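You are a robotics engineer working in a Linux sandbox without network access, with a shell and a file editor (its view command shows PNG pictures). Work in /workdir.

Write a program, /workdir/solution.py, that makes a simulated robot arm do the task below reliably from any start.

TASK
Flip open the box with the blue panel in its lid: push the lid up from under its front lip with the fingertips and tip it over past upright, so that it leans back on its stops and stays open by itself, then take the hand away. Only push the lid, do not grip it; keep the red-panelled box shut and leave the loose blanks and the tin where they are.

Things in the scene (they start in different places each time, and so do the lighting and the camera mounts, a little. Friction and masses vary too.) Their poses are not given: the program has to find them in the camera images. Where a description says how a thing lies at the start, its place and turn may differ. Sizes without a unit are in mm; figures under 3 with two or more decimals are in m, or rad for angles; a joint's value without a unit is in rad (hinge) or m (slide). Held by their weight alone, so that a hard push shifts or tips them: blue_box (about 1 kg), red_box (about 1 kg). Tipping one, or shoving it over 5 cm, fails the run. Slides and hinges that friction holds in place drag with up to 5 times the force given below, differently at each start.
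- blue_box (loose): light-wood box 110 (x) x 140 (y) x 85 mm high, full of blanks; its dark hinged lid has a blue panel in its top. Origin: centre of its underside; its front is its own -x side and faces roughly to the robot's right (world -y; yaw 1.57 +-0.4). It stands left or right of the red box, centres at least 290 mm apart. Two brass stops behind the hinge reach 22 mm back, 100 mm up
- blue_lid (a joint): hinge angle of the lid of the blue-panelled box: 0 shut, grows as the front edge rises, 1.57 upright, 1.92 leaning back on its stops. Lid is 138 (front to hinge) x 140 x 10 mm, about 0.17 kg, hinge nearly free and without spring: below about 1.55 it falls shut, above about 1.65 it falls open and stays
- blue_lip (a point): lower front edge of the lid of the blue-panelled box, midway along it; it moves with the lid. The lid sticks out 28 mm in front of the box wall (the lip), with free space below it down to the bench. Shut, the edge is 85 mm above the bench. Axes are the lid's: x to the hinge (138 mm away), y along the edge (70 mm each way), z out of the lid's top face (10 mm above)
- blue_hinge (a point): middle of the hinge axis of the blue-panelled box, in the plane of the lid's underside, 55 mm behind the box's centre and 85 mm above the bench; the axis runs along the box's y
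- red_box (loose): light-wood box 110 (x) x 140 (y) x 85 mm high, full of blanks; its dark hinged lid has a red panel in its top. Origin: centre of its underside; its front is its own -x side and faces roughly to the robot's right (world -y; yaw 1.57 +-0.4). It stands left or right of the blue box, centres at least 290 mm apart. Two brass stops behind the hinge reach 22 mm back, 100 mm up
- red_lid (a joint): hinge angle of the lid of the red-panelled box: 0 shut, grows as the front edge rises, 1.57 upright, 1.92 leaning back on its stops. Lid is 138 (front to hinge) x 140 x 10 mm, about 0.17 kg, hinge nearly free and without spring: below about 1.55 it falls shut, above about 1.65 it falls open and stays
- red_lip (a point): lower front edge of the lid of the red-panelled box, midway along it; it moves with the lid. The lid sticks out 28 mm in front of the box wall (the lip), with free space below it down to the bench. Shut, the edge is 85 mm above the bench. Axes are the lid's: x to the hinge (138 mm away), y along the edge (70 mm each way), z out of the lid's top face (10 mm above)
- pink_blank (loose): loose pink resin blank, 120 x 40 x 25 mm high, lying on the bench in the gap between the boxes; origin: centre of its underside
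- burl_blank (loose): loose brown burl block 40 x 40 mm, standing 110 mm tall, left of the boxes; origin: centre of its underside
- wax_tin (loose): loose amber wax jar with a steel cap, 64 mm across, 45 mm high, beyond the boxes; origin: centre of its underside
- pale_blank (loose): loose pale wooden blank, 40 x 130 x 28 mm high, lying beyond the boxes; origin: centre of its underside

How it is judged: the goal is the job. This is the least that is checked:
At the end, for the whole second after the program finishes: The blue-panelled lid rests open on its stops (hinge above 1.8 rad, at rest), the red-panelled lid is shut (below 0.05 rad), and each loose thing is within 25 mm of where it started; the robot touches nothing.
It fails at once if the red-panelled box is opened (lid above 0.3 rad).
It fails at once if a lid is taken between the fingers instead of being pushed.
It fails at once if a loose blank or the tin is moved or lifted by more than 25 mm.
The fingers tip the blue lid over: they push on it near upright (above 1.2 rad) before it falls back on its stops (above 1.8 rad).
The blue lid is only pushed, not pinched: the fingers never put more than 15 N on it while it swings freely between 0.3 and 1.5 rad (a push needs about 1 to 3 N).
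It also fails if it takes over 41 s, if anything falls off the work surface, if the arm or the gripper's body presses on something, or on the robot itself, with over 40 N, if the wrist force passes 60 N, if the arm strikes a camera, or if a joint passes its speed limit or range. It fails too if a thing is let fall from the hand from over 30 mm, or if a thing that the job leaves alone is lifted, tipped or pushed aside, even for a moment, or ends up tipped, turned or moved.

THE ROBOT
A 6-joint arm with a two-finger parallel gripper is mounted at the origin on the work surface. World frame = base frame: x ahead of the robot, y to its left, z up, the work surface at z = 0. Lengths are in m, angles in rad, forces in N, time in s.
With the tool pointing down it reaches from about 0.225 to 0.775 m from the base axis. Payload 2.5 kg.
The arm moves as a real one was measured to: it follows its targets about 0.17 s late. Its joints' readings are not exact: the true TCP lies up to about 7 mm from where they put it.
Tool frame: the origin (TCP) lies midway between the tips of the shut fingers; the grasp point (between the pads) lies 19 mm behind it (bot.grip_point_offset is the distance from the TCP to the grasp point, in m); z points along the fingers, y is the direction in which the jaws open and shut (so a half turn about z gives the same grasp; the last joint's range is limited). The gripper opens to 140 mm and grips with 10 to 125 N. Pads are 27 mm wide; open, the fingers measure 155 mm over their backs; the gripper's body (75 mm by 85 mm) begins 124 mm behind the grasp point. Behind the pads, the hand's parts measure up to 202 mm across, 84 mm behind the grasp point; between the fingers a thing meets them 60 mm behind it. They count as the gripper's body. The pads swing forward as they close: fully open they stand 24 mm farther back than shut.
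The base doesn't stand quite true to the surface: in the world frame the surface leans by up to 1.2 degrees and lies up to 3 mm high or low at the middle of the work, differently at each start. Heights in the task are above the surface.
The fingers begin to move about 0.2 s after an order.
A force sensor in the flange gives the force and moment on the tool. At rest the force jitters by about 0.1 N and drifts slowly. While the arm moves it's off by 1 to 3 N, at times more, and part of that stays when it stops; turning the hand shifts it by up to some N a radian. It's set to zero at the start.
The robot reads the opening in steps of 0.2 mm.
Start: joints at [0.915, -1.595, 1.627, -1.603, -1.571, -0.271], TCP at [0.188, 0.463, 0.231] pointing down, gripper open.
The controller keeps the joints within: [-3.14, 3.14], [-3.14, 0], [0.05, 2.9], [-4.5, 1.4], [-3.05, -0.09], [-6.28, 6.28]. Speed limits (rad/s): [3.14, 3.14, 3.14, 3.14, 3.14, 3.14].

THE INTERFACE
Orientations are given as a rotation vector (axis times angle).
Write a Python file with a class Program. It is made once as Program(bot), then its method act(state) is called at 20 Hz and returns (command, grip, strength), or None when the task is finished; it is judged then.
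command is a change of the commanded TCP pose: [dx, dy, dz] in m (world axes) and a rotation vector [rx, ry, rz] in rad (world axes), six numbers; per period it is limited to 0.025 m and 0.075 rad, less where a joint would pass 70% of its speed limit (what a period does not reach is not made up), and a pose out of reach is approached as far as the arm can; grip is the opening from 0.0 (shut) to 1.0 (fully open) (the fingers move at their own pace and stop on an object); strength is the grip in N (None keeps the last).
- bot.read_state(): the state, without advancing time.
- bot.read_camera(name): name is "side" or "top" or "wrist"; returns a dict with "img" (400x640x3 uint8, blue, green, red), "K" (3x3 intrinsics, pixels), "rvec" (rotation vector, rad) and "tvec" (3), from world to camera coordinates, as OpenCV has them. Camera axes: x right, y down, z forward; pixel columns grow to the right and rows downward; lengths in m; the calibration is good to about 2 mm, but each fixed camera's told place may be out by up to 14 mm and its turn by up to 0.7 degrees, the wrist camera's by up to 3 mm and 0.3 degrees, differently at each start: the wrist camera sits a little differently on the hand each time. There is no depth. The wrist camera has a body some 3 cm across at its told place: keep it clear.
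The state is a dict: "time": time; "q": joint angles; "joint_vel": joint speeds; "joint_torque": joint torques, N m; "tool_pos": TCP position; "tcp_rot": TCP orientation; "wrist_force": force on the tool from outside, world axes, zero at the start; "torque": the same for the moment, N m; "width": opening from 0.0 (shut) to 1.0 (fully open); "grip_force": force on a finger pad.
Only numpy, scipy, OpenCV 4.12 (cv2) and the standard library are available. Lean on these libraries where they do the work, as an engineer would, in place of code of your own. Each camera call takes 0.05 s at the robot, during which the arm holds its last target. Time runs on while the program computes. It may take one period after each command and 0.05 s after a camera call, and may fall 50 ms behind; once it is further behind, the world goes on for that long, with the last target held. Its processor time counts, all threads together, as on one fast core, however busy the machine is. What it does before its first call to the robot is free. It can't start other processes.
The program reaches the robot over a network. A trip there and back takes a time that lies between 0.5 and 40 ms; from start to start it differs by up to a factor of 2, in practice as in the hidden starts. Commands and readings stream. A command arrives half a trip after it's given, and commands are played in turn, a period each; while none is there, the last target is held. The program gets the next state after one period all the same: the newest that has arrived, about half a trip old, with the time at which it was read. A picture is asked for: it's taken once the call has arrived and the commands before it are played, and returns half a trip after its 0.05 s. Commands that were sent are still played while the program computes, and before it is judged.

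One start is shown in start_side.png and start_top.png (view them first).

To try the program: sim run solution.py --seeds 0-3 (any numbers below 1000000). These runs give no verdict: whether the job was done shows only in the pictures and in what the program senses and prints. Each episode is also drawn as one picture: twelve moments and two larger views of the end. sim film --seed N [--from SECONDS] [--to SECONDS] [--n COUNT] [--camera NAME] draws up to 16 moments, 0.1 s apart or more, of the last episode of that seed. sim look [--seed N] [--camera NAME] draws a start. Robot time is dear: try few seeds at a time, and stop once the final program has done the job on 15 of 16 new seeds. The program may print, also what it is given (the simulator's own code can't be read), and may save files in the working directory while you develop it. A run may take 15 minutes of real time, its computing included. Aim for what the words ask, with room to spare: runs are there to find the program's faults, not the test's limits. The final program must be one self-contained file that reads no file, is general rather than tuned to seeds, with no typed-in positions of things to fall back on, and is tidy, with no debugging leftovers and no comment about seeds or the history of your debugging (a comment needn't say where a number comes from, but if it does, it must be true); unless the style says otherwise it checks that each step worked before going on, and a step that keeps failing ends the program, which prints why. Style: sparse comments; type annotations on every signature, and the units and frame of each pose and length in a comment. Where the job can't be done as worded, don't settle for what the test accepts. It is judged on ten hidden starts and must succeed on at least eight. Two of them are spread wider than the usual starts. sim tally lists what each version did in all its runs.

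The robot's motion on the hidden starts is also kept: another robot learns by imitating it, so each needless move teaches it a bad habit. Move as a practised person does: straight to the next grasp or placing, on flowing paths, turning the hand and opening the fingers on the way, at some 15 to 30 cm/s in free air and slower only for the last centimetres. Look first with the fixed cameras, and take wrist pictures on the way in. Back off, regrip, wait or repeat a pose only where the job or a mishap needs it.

View /workdir/start_side.png

View /workdir/start_top.png

```bash
cd /workdir; ls -la; sim --help; sim run --help; sim look --help; sim film --help; python3 --version; nproc
```

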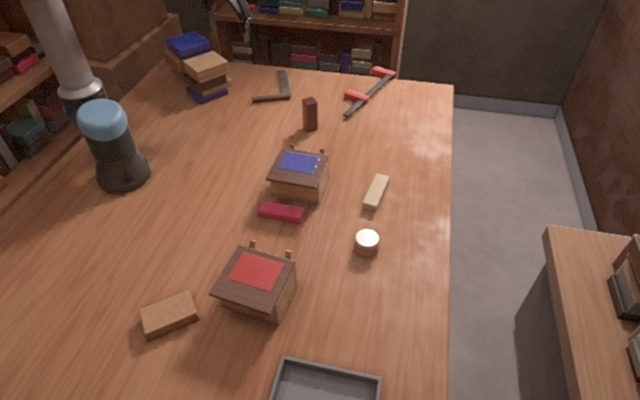

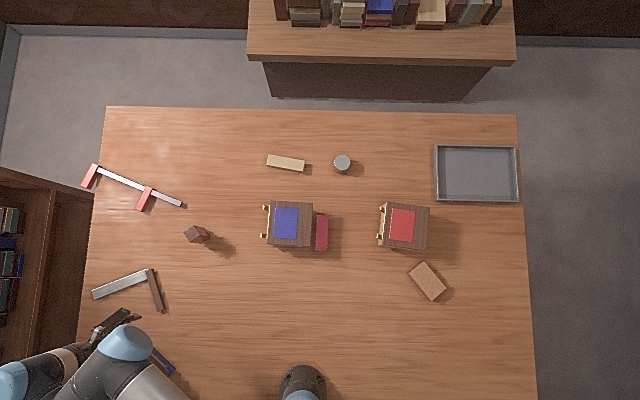

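```text
total 716
drwxr-xr-x  3 agent agent   4096 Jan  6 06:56 .
drwxr-xr-x 23 root  root    4096 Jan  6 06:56 ..
drwxr-xr-x  2 agent agent   4096 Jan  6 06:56 pics
-rw-r--r--  1 agent agent 327943 Jan  1  1970 start_side.png
-rw-r--r--  1 agent agent 387494 Jan  1  1970 start_top.png
usage: sim [-h] {run,look,film,tally} ...

positional arguments:
  {run,look,film,tally}

options:
  -h, --help            show this help message and exit
usage: sim run [-h] [--seeds SEEDS] [--film] program

positional arguments:
  program

options:
  -h, --help     show this help message and exit
  --seeds SEEDS
  --film
usage: sim look [-h] [--seed SEED] [--camera CAMERA]

options:
  -h, --help       show this help message and exit
  --seed SEED
  --camera CAMERA
usage: sim film [-h] [--seed SEED] [--from START] [--to STOP] [--n N]
                [--camera CAMERA]

options:
  -h, --help       show this help message and exit
  --seed SEED
  --from START
  --to STOP
  --n N
  --camera CAMERA
Python 3.13.15
4
```

```bash
cd /workdir; mkdir -p d; cat > grab.py <<'E'
import numpy as np, cv2, pickle, os, time
class Program:
    def __init__(s,bot):
        s.bot=bot
    def act(s,st):
        d={n:s.bot.read_camera(n) for n in ("top","side","wrist")}
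        d['st']=st
        k=len([f for f in os.listdir('/workdir/d') if f.startswith('g')])
        pickle.dump(d,open(f'/workdir/d/g{time.time_ns()}.pkl','wb'))
        np.set_printoptions(precision=4,suppress=True)
        print(st, s.bot.grip_point_offset, [a for a in dir(s.bot) if a[0]!='_'])
        for n in ("top","side","wrist"):
            R=cv2.Rodrigues(np.array(d[n]['rvec']))[0]
            print(n,d[n]['K'],R,-R.T@np.array(d[n]['tvec']).ravel())
        return None
E
time sim run grab.py --seeds 0-1; ls d pics; for s in 2 3; do sim look --seed $s; done; sim tally
```

```text
seed 0: ran (1.46 s)
  peaks (forces smoothed over 0.04 s; joint_speed as a share of its limit): {'wrist_N': 0.03, 'joint_speed': 0.0}
  printed:
    {'time': 0.0, 'q': array([ 0.9147, -1.5945,  1.6272, -1.6035, -1.5708, -0.2713]), 'joint_vel': array([ 0.0009, -0.0005, -0.0015, -0.001 , -0.0006, -0.    ]), 'joint_torque': array([ -0.0156, -23.0998, -23.6528,  -2.6229,  -0.0139,   0.0087]), 'tool_pos': array([0.1877, 0.4634, 0.2312]), 'tcp_rot': array([ 2.6052,  1.7557, -0.    ]), 'wrist_force': array([0., 0., 0.]), 'torque': array([-0.0001, -0.0007,  0.0004]), 'grip_force': 0.0, 'width': 1.0003499999999999} 0.0188 ['MotionError', 'grip_point_offset', 'read_camera', 'read_state']
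    top [[354.1032   0.     316.408 ]
     [  0.     354.1032 196.5064]
     [  0.       0.       1.    ]] [[-0.013  -0.9999 -0.01  ]
     [-0.984   0.0146 -0.1776]
     [ 0.1777  0.0075 -0.9841]] [ 0.4072 -0.0356  1.2073]
    side [[438.0326   0.     316.0224]
     [  0.     438.0326 189.5349]
     [  0.       0.       1.    ]] [[ 0.977   0.2134  0.0036]
     [ 0.149  -0.6698 -0.7274]
     [-0.1528  0.7112 -0.6862]] [ 0.7768 -0.831   0.8593]
    wrist [[303.5861   0.     320.3421]
     [  0.     303.5861 196.5127]
     [  0.       0.       1.    ]] [[ 0.9272 -0.3745 -0.0003]
     [-0.3649 -0.9037  0.2239]
     [-0.0841 -0.2075 -0.9746]] [0.1979 0.5406 0.454 ]
seed 1: ran (1.46 s)
  peaks (forces smoothed over 0.04 s; joint_speed as a share of its limit): {'wrist_N': 0.03, 'joint_speed': 0.0}
  printed:
    {'time': 0.0, 'q': array([ 0.9147, -1.5945,  1.6272, -1.6035, -1.5708, -0.2713]), 'joint_vel': array([-0.0003,  0.0005, -0.0018, -0.0003,  0.0019,  0.0014]), 'joint_torque': array([ -0.4524, -22.2881, -23.695 ,  -2.6577,  -0.    ,   0.0201]), 'tool_pos': array([0.1877, 0.4635, 0.2312]), 'tcp_rot': array([-2.6052, -1.7557, -0.    ]), 'wrist_force': array([0., 0., 0.]), 'torque': array([0.0083, 0.0055, 0.0031]), 'grip_force': 0.0, 'width': 1.0003499999999999} 0.0188 ['MotionError', 'grip_point_offset', 'read_camera', 'read_state']
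    top [[354.1032   0.     316.408 ]
     [  0.     354.1032 196.5064]
     [  0.       0.       1.    ]] [[-0.0197 -0.9998 -0.0083]
     [-0.9851  0.0208 -0.1706]
     [ 0.1707  0.0048 -0.9853]] [ 0.3996 -0.0073  1.2228]
    side [[438.0326   0.     316.0224]
     [  0.     438.0326 189.5349]
     [  0.       0.       1.    ]] [[ 0.9818  0.1856 -0.0404]
     [ 0.1028 -0.6977 -0.709 ]
     [-0.1598  0.6919 -0.7041]] [ 0.7909 -0.8069  0.8788]
    wrist [[303.5861   0.     320.3421]
     [  0.     303.5861 196.5127]
     [  0.       0.       1.    ]] [[ 0.9272 -0.3745 -0.0003]
     [-0.3649 -0.9037  0.2239]
     [-0.0841 -0.2075 -0.9746]] [0.1979 0.5406 0.454 ]
2 run
d:
g1799218585512735350.pkl
g1799218585566976751.pkl

pics:
picture: /workdir/pics/look_1.png
picture: /workdir/pics/look_2.png
version 1, grab.py: 2 runs, on seeds 0-1; peak wrist force 0 N, highest fall 0 mm, largest shift of a thing to be left alone 0 mm
The program as it stands hasn't run.

real	0m2.188s
user	0m0.023s
sys	0m0.004s
```

```bash
cd /workdir; rm d/*; sed -i '/print/d;/R=cv2/d;/for n in ("top","side","wrist"):$/d' grab.py; cat grab.py; sim run grab.py --seeds 0-11 | grep -v peaks; python3 -c "
import pickle,glob,cv2,numpy as np
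fs=sorted(glob.glob('d/g*.pkl'))
D=[pickle.load(open(f,'rb')) for f in fs]
for n in ('top','side'):
    cv2.imwrite(f'm_{n}.png',np.vstack([np.hstack([D[i*3+j][n]['img'] for j in range(3)]) for i in range(4)]))
cv2.imwrite('w.png',D[0]['wrist']['img'])
"
```

View /workdir/m_top.png

View /workdir/m_side.png

View /workdir/w.png

```text
import numpy as np, cv2, pickle, os, time
class Program:
    def __init__(s,bot):
        s.bot=bot
    def act(s,st):
        d={n:s.bot.read_camera(n) for n in ("top","side","wrist")}
        d['st']=st
        k=len([f for f in os.listdir('/workdir/d') if f.startswith('g')])
        pickle.dump(d,open(f'/workdir/d/g{time.time_ns()}.pkl','wb'))
        return None
seed 0: ran (1.46 s)
seed 1: ran (1.46 s)
seed 2: ran (1.45 s)
seed 3: ran (1.46 s)
seed 4: ran (1.46 s)
seed 5: ran (1.46 s)
seed 6: ran (1.46 s)
seed 7: ran (1.46 s)
seed 8: ran (1.46 s)
seed 9: ran (1.45 s)
seed 10: ran (1.46 s)
seed 11: ran (1.45 s)
12 run
```

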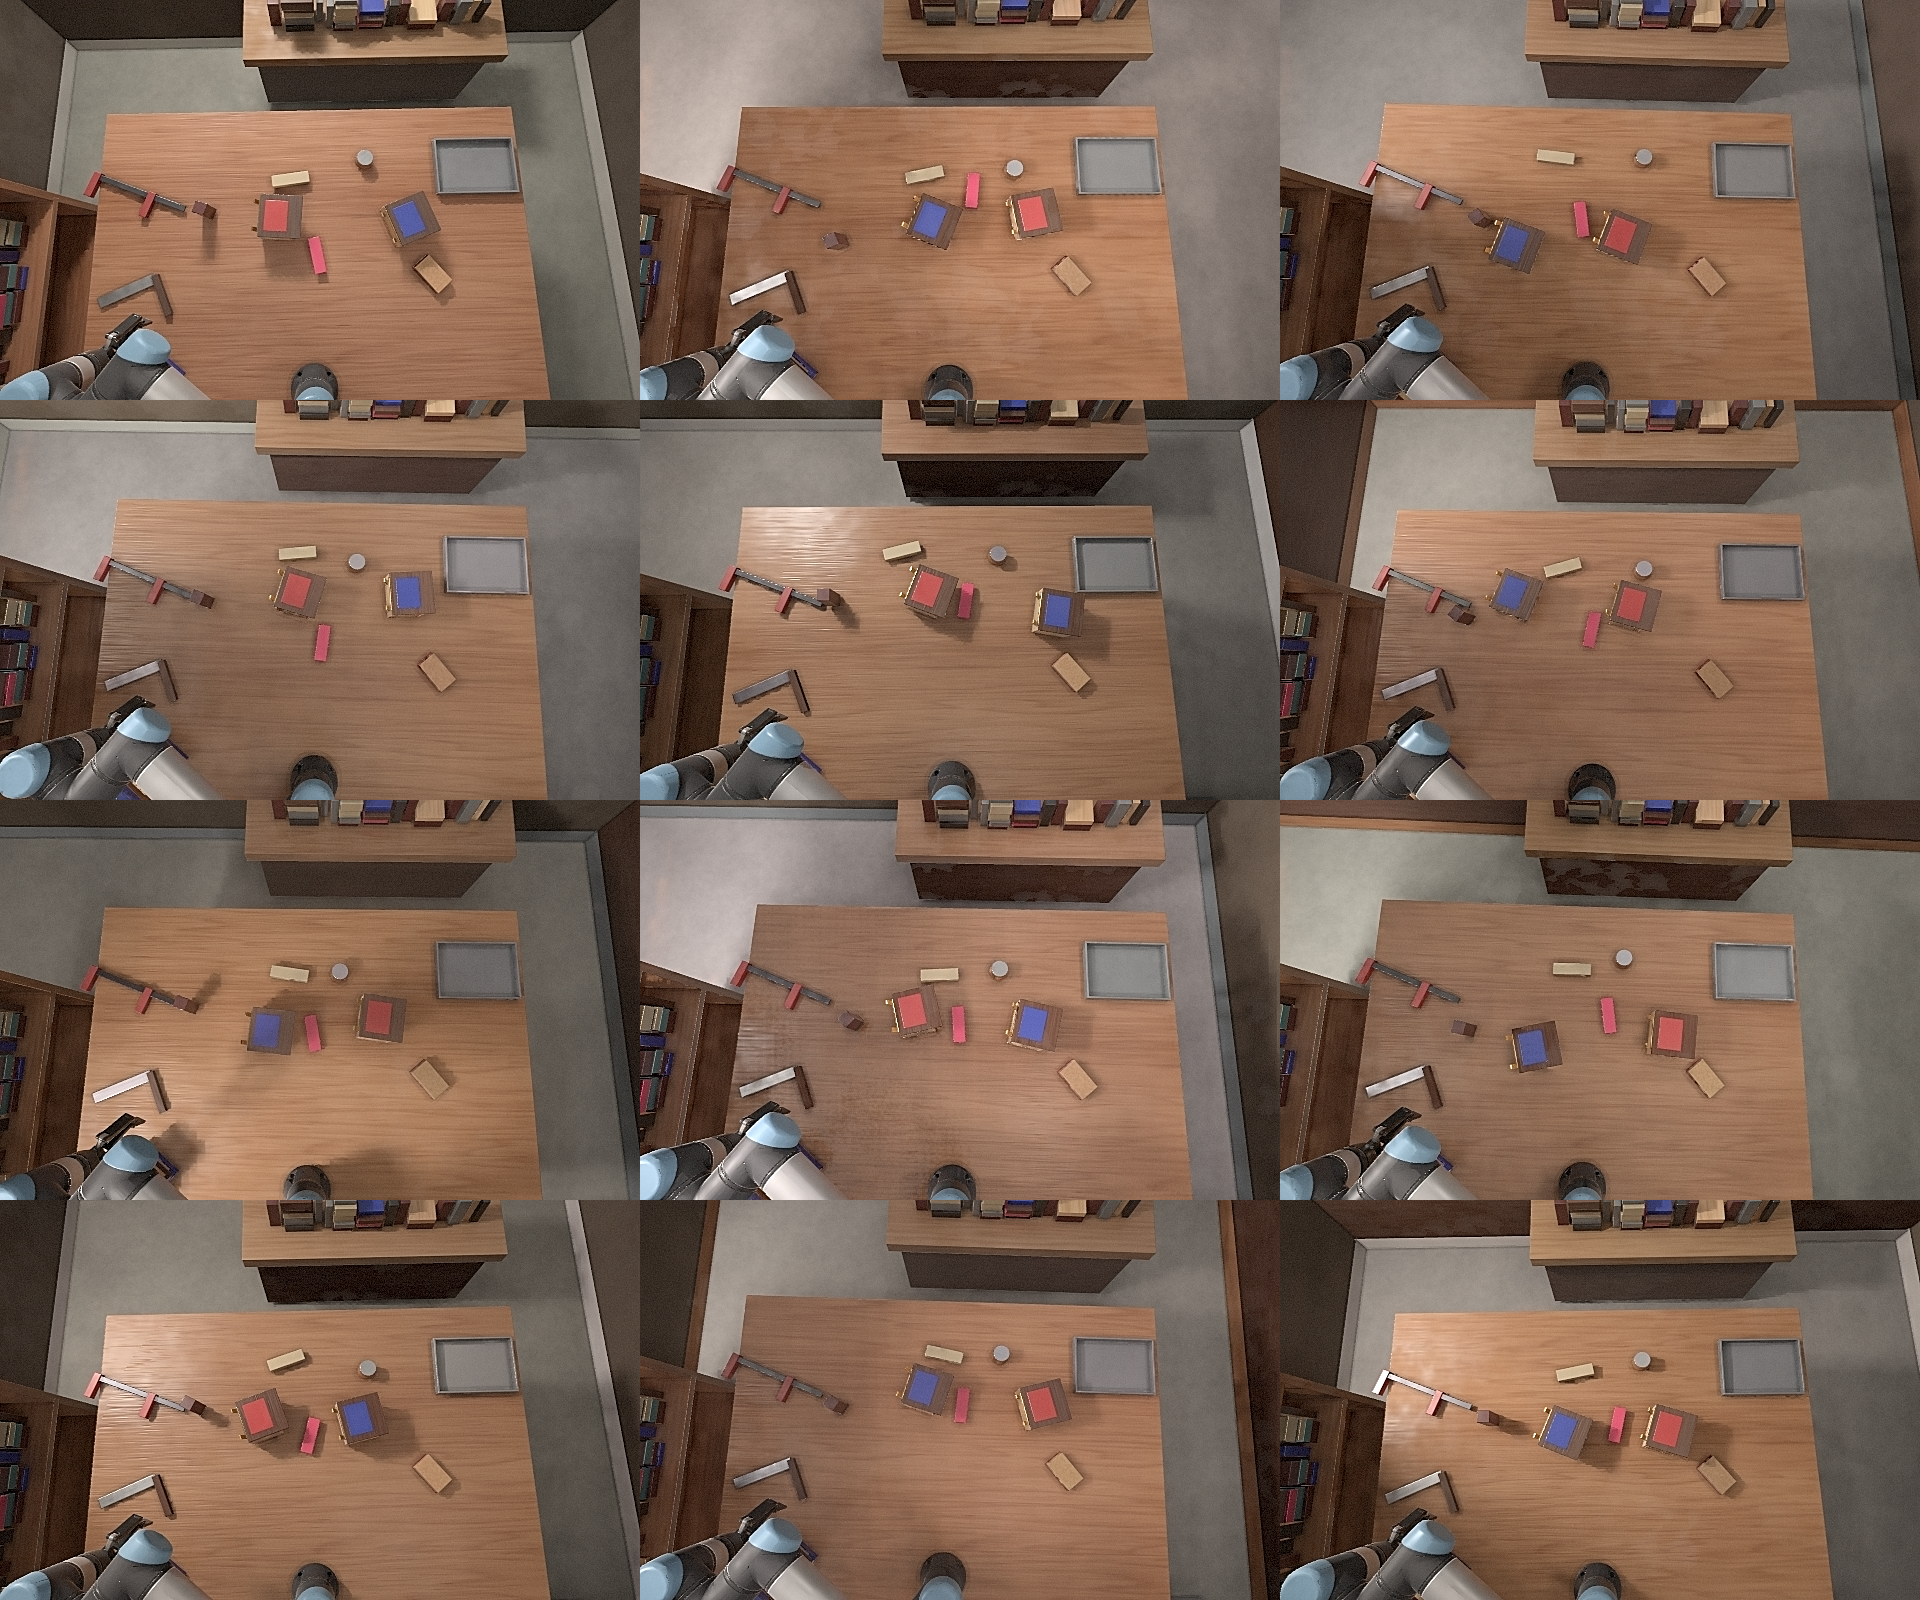

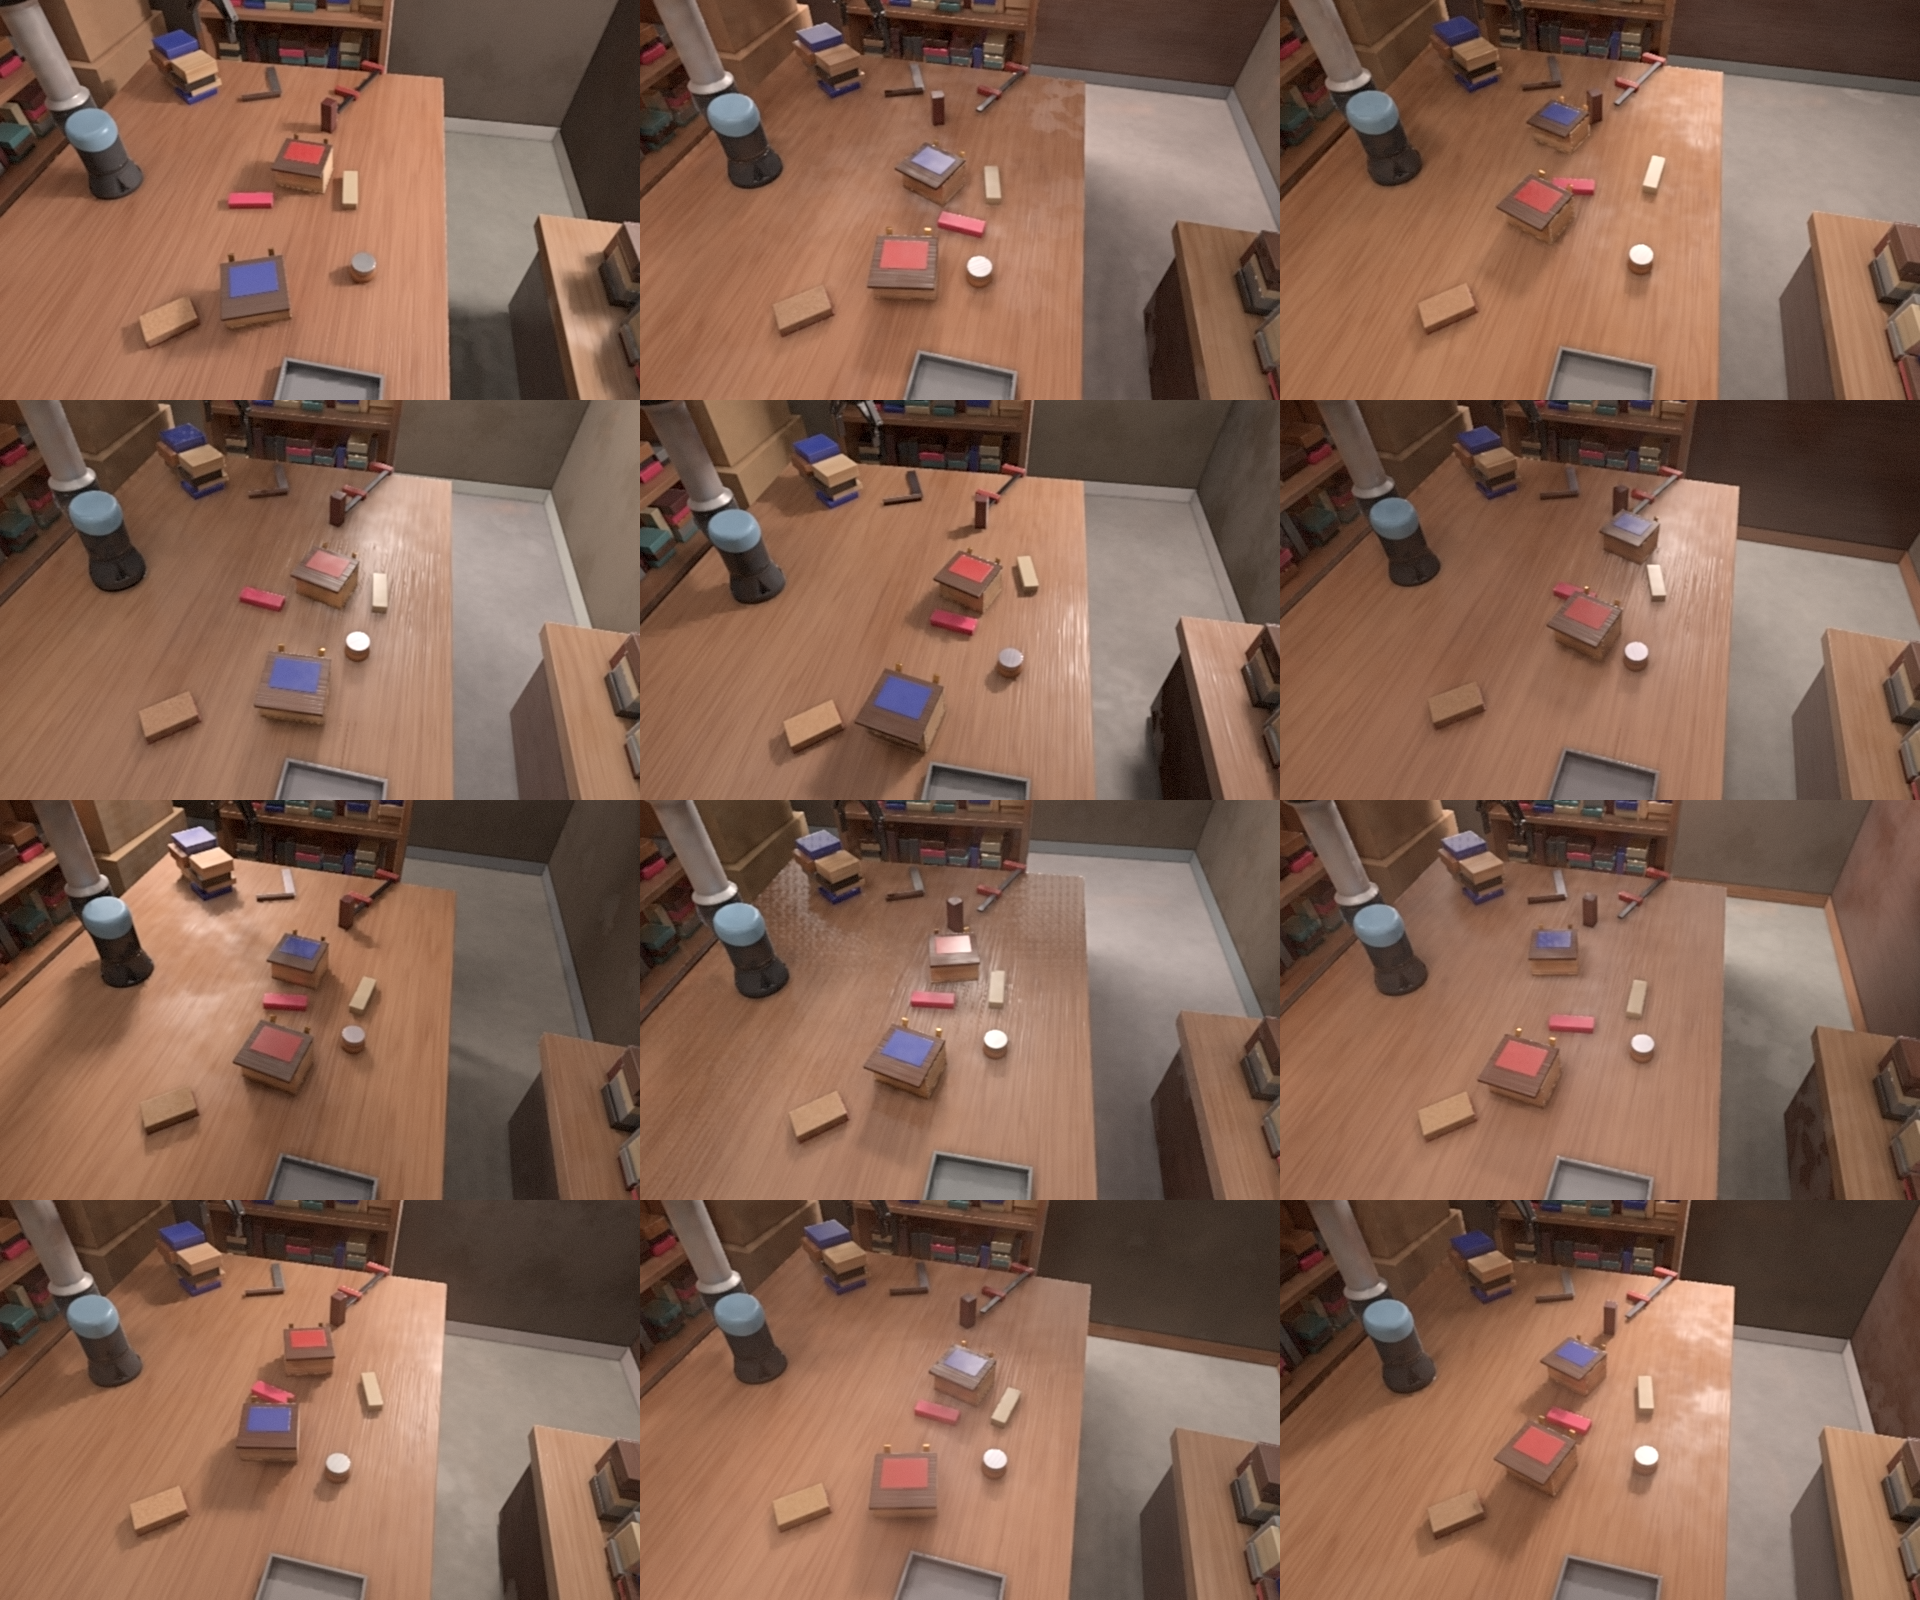

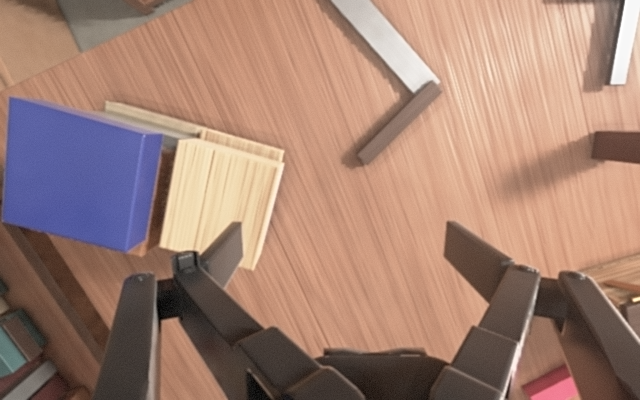

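```bash
cd /workdir; cat > a.py <<'E'
import pickle,glob,cv2,numpy as np
np.set_printoptions(precision=3,suppress=True,linewidth=150)
D=[pickle.load(open(f,'rb')) for f in sorted(glob.glob('d/g*.pkl'))]
def bp(c,px,z):
    R=cv2.Rodrigues(np.array(c['rvec']))[0];o=-R.T@np.ravel(c['tvec'])
    r=np.c_[px,np.ones(len(px))]@np.linalg.inv(c['K']).T@R
    return o+r*((z-o[2])/r[:,2:3])
crops=[]
for i,d in enumerate(D):
  for n in('top','side'):
    im=d[n]['img'].astype(np.float32)
    m=((im[...,0]-im[...,2])>8).astype(np.uint8)
    for c in cv2.findContours(m,cv2.RETR_EXTERNAL,cv2.CHAIN_APPROX_NONE)[0]:
        if cv2.contourArea(c)<100: continue
        P=bp(d[n],c[:,0].astype(float),.095)
        (x,y),(a,b),an=cv2.minAreaRect((P[:,:2]*1000).astype(np.float32))
        if 200<x<800 and abs(y)<500:
            u,v=c[:,0].mean(0).astype(int)
            print(i,n,np.array([x,y,a,b,an]),im[v,u])
            if n=='top': crops.append(cv2.resize(d[n]['img'][v-45:v+45,u-45:u+45],None,fx=4,fy=4,interpolation=cv2.INTER_CUBIC))
cv2.imwrite('c.png',np.vstack([np.hstack(crops[i*4:i*4+4]) for i in range(3)]))
def fk(q):
    dd=[.1625,0,0,.1333,.0997,.0996];a=[0,-.425,-.3922,0,0,0];al=[np.pi/2,0,0,np.pi/2,-np.pi/2,0]
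    T=np.diag([-1.,-1,1,1])
    for t,d_,a_,l in zip(q,dd,a,al):
        c,s,ca,sa=np.cos(t),np.sin(t),np.cos(l),np.sin(l)
        T=T@np.array([[c,-s*ca,s*sa,a_*c],[s,c*ca,-c*sa,a_*s],[0,sa,ca,d_],[0,0,0,1]])
    return T
print(fk(D[0]['st']['q']),D[0]['st']['tool_pos'])
E
python3 a.py
```

View /workdir/c.png

```text
0 top [ 517.171 -294.492  102.042   78.104   20.712] [168.  98.  90.]
0 side [ 529.521 -319.481  101.254   77.704   19.558] [169. 100.  98.]
1 top [537.394  57.988  77.822 103.018  67.099] [171. 104.  98.]
1 side [517.813  61.945  67.858  93.512  67.793] [189. 160. 171.]
2 top [457.272 243.513  77.425 102.846  70.762] [135.  83.  79.]
2 side [453.161 249.523  74.955  96.154  72.823] [131.  80.  81.]
3 top [ 603.633 -301.88   102.182   76.743    3.588] [166.  97.  89.]
3 side [ 609.006 -294.46    99.297   74.34     4.078] [166. 103. 101.]
4 top [ 540.075 -342.811   76.019  100.844   79.34 ] [148.  87.  81.]
4 side [ 541.699 -348.058   77.807  101.945   80.498] [155.  89.  86.]
5 top [612.909 271.272  75.568 100.326  70.447] [146.  90.  86.]
5 side [602.104 275.637  59.684  71.514  72.803] [152. 123. 132.]
6 top [498.082 128.621  75.44   99.066  83.866] [136.  84.  86.]
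6 side [508.803 148.624  74.688  98.611  83.58 ] [135.  86.  87.]
7 top [ 518.471 -245.09    76.861  101.306   77.567] [185. 105.  97.]
7 side [ 512.397 -239.222   76.439  100.635   78.164] [181. 121. 121.]
8 top [438.149 162.657 101.206  76.42   12.794] [146.  91.  86.]
8 side [433.149 153.599  93.412  62.132  11.721] [142.  98. 105.]
9 top [ 545.33  -145.699  101.826   76.918   12.704] [157.  92.  86.]
9 side [ 523.325 -145.045   99.072   73.543   13.795] [162. 101. 105.]
10 top [611.345  82.187  75.842 100.977  73.418] [154.  98.  97.]
10 side [575.144 115.641  45.087  56.213   4.383] [182. 158. 171.]
11 top [479.478 111.332  76.397 101.784  68.524] [169. 100.  94.]
11 side [492.577 115.83   72.774  97.213  70.322] [176. 115. 123.]
[[ 0.927 -0.375  0.     0.188]
 [-0.375 -0.927  0.     0.463]
 [ 0.    -0.    -1.     0.475]
 [ 0.     0.     0.     1.   ]] [0.188 0.463 0.231]
```

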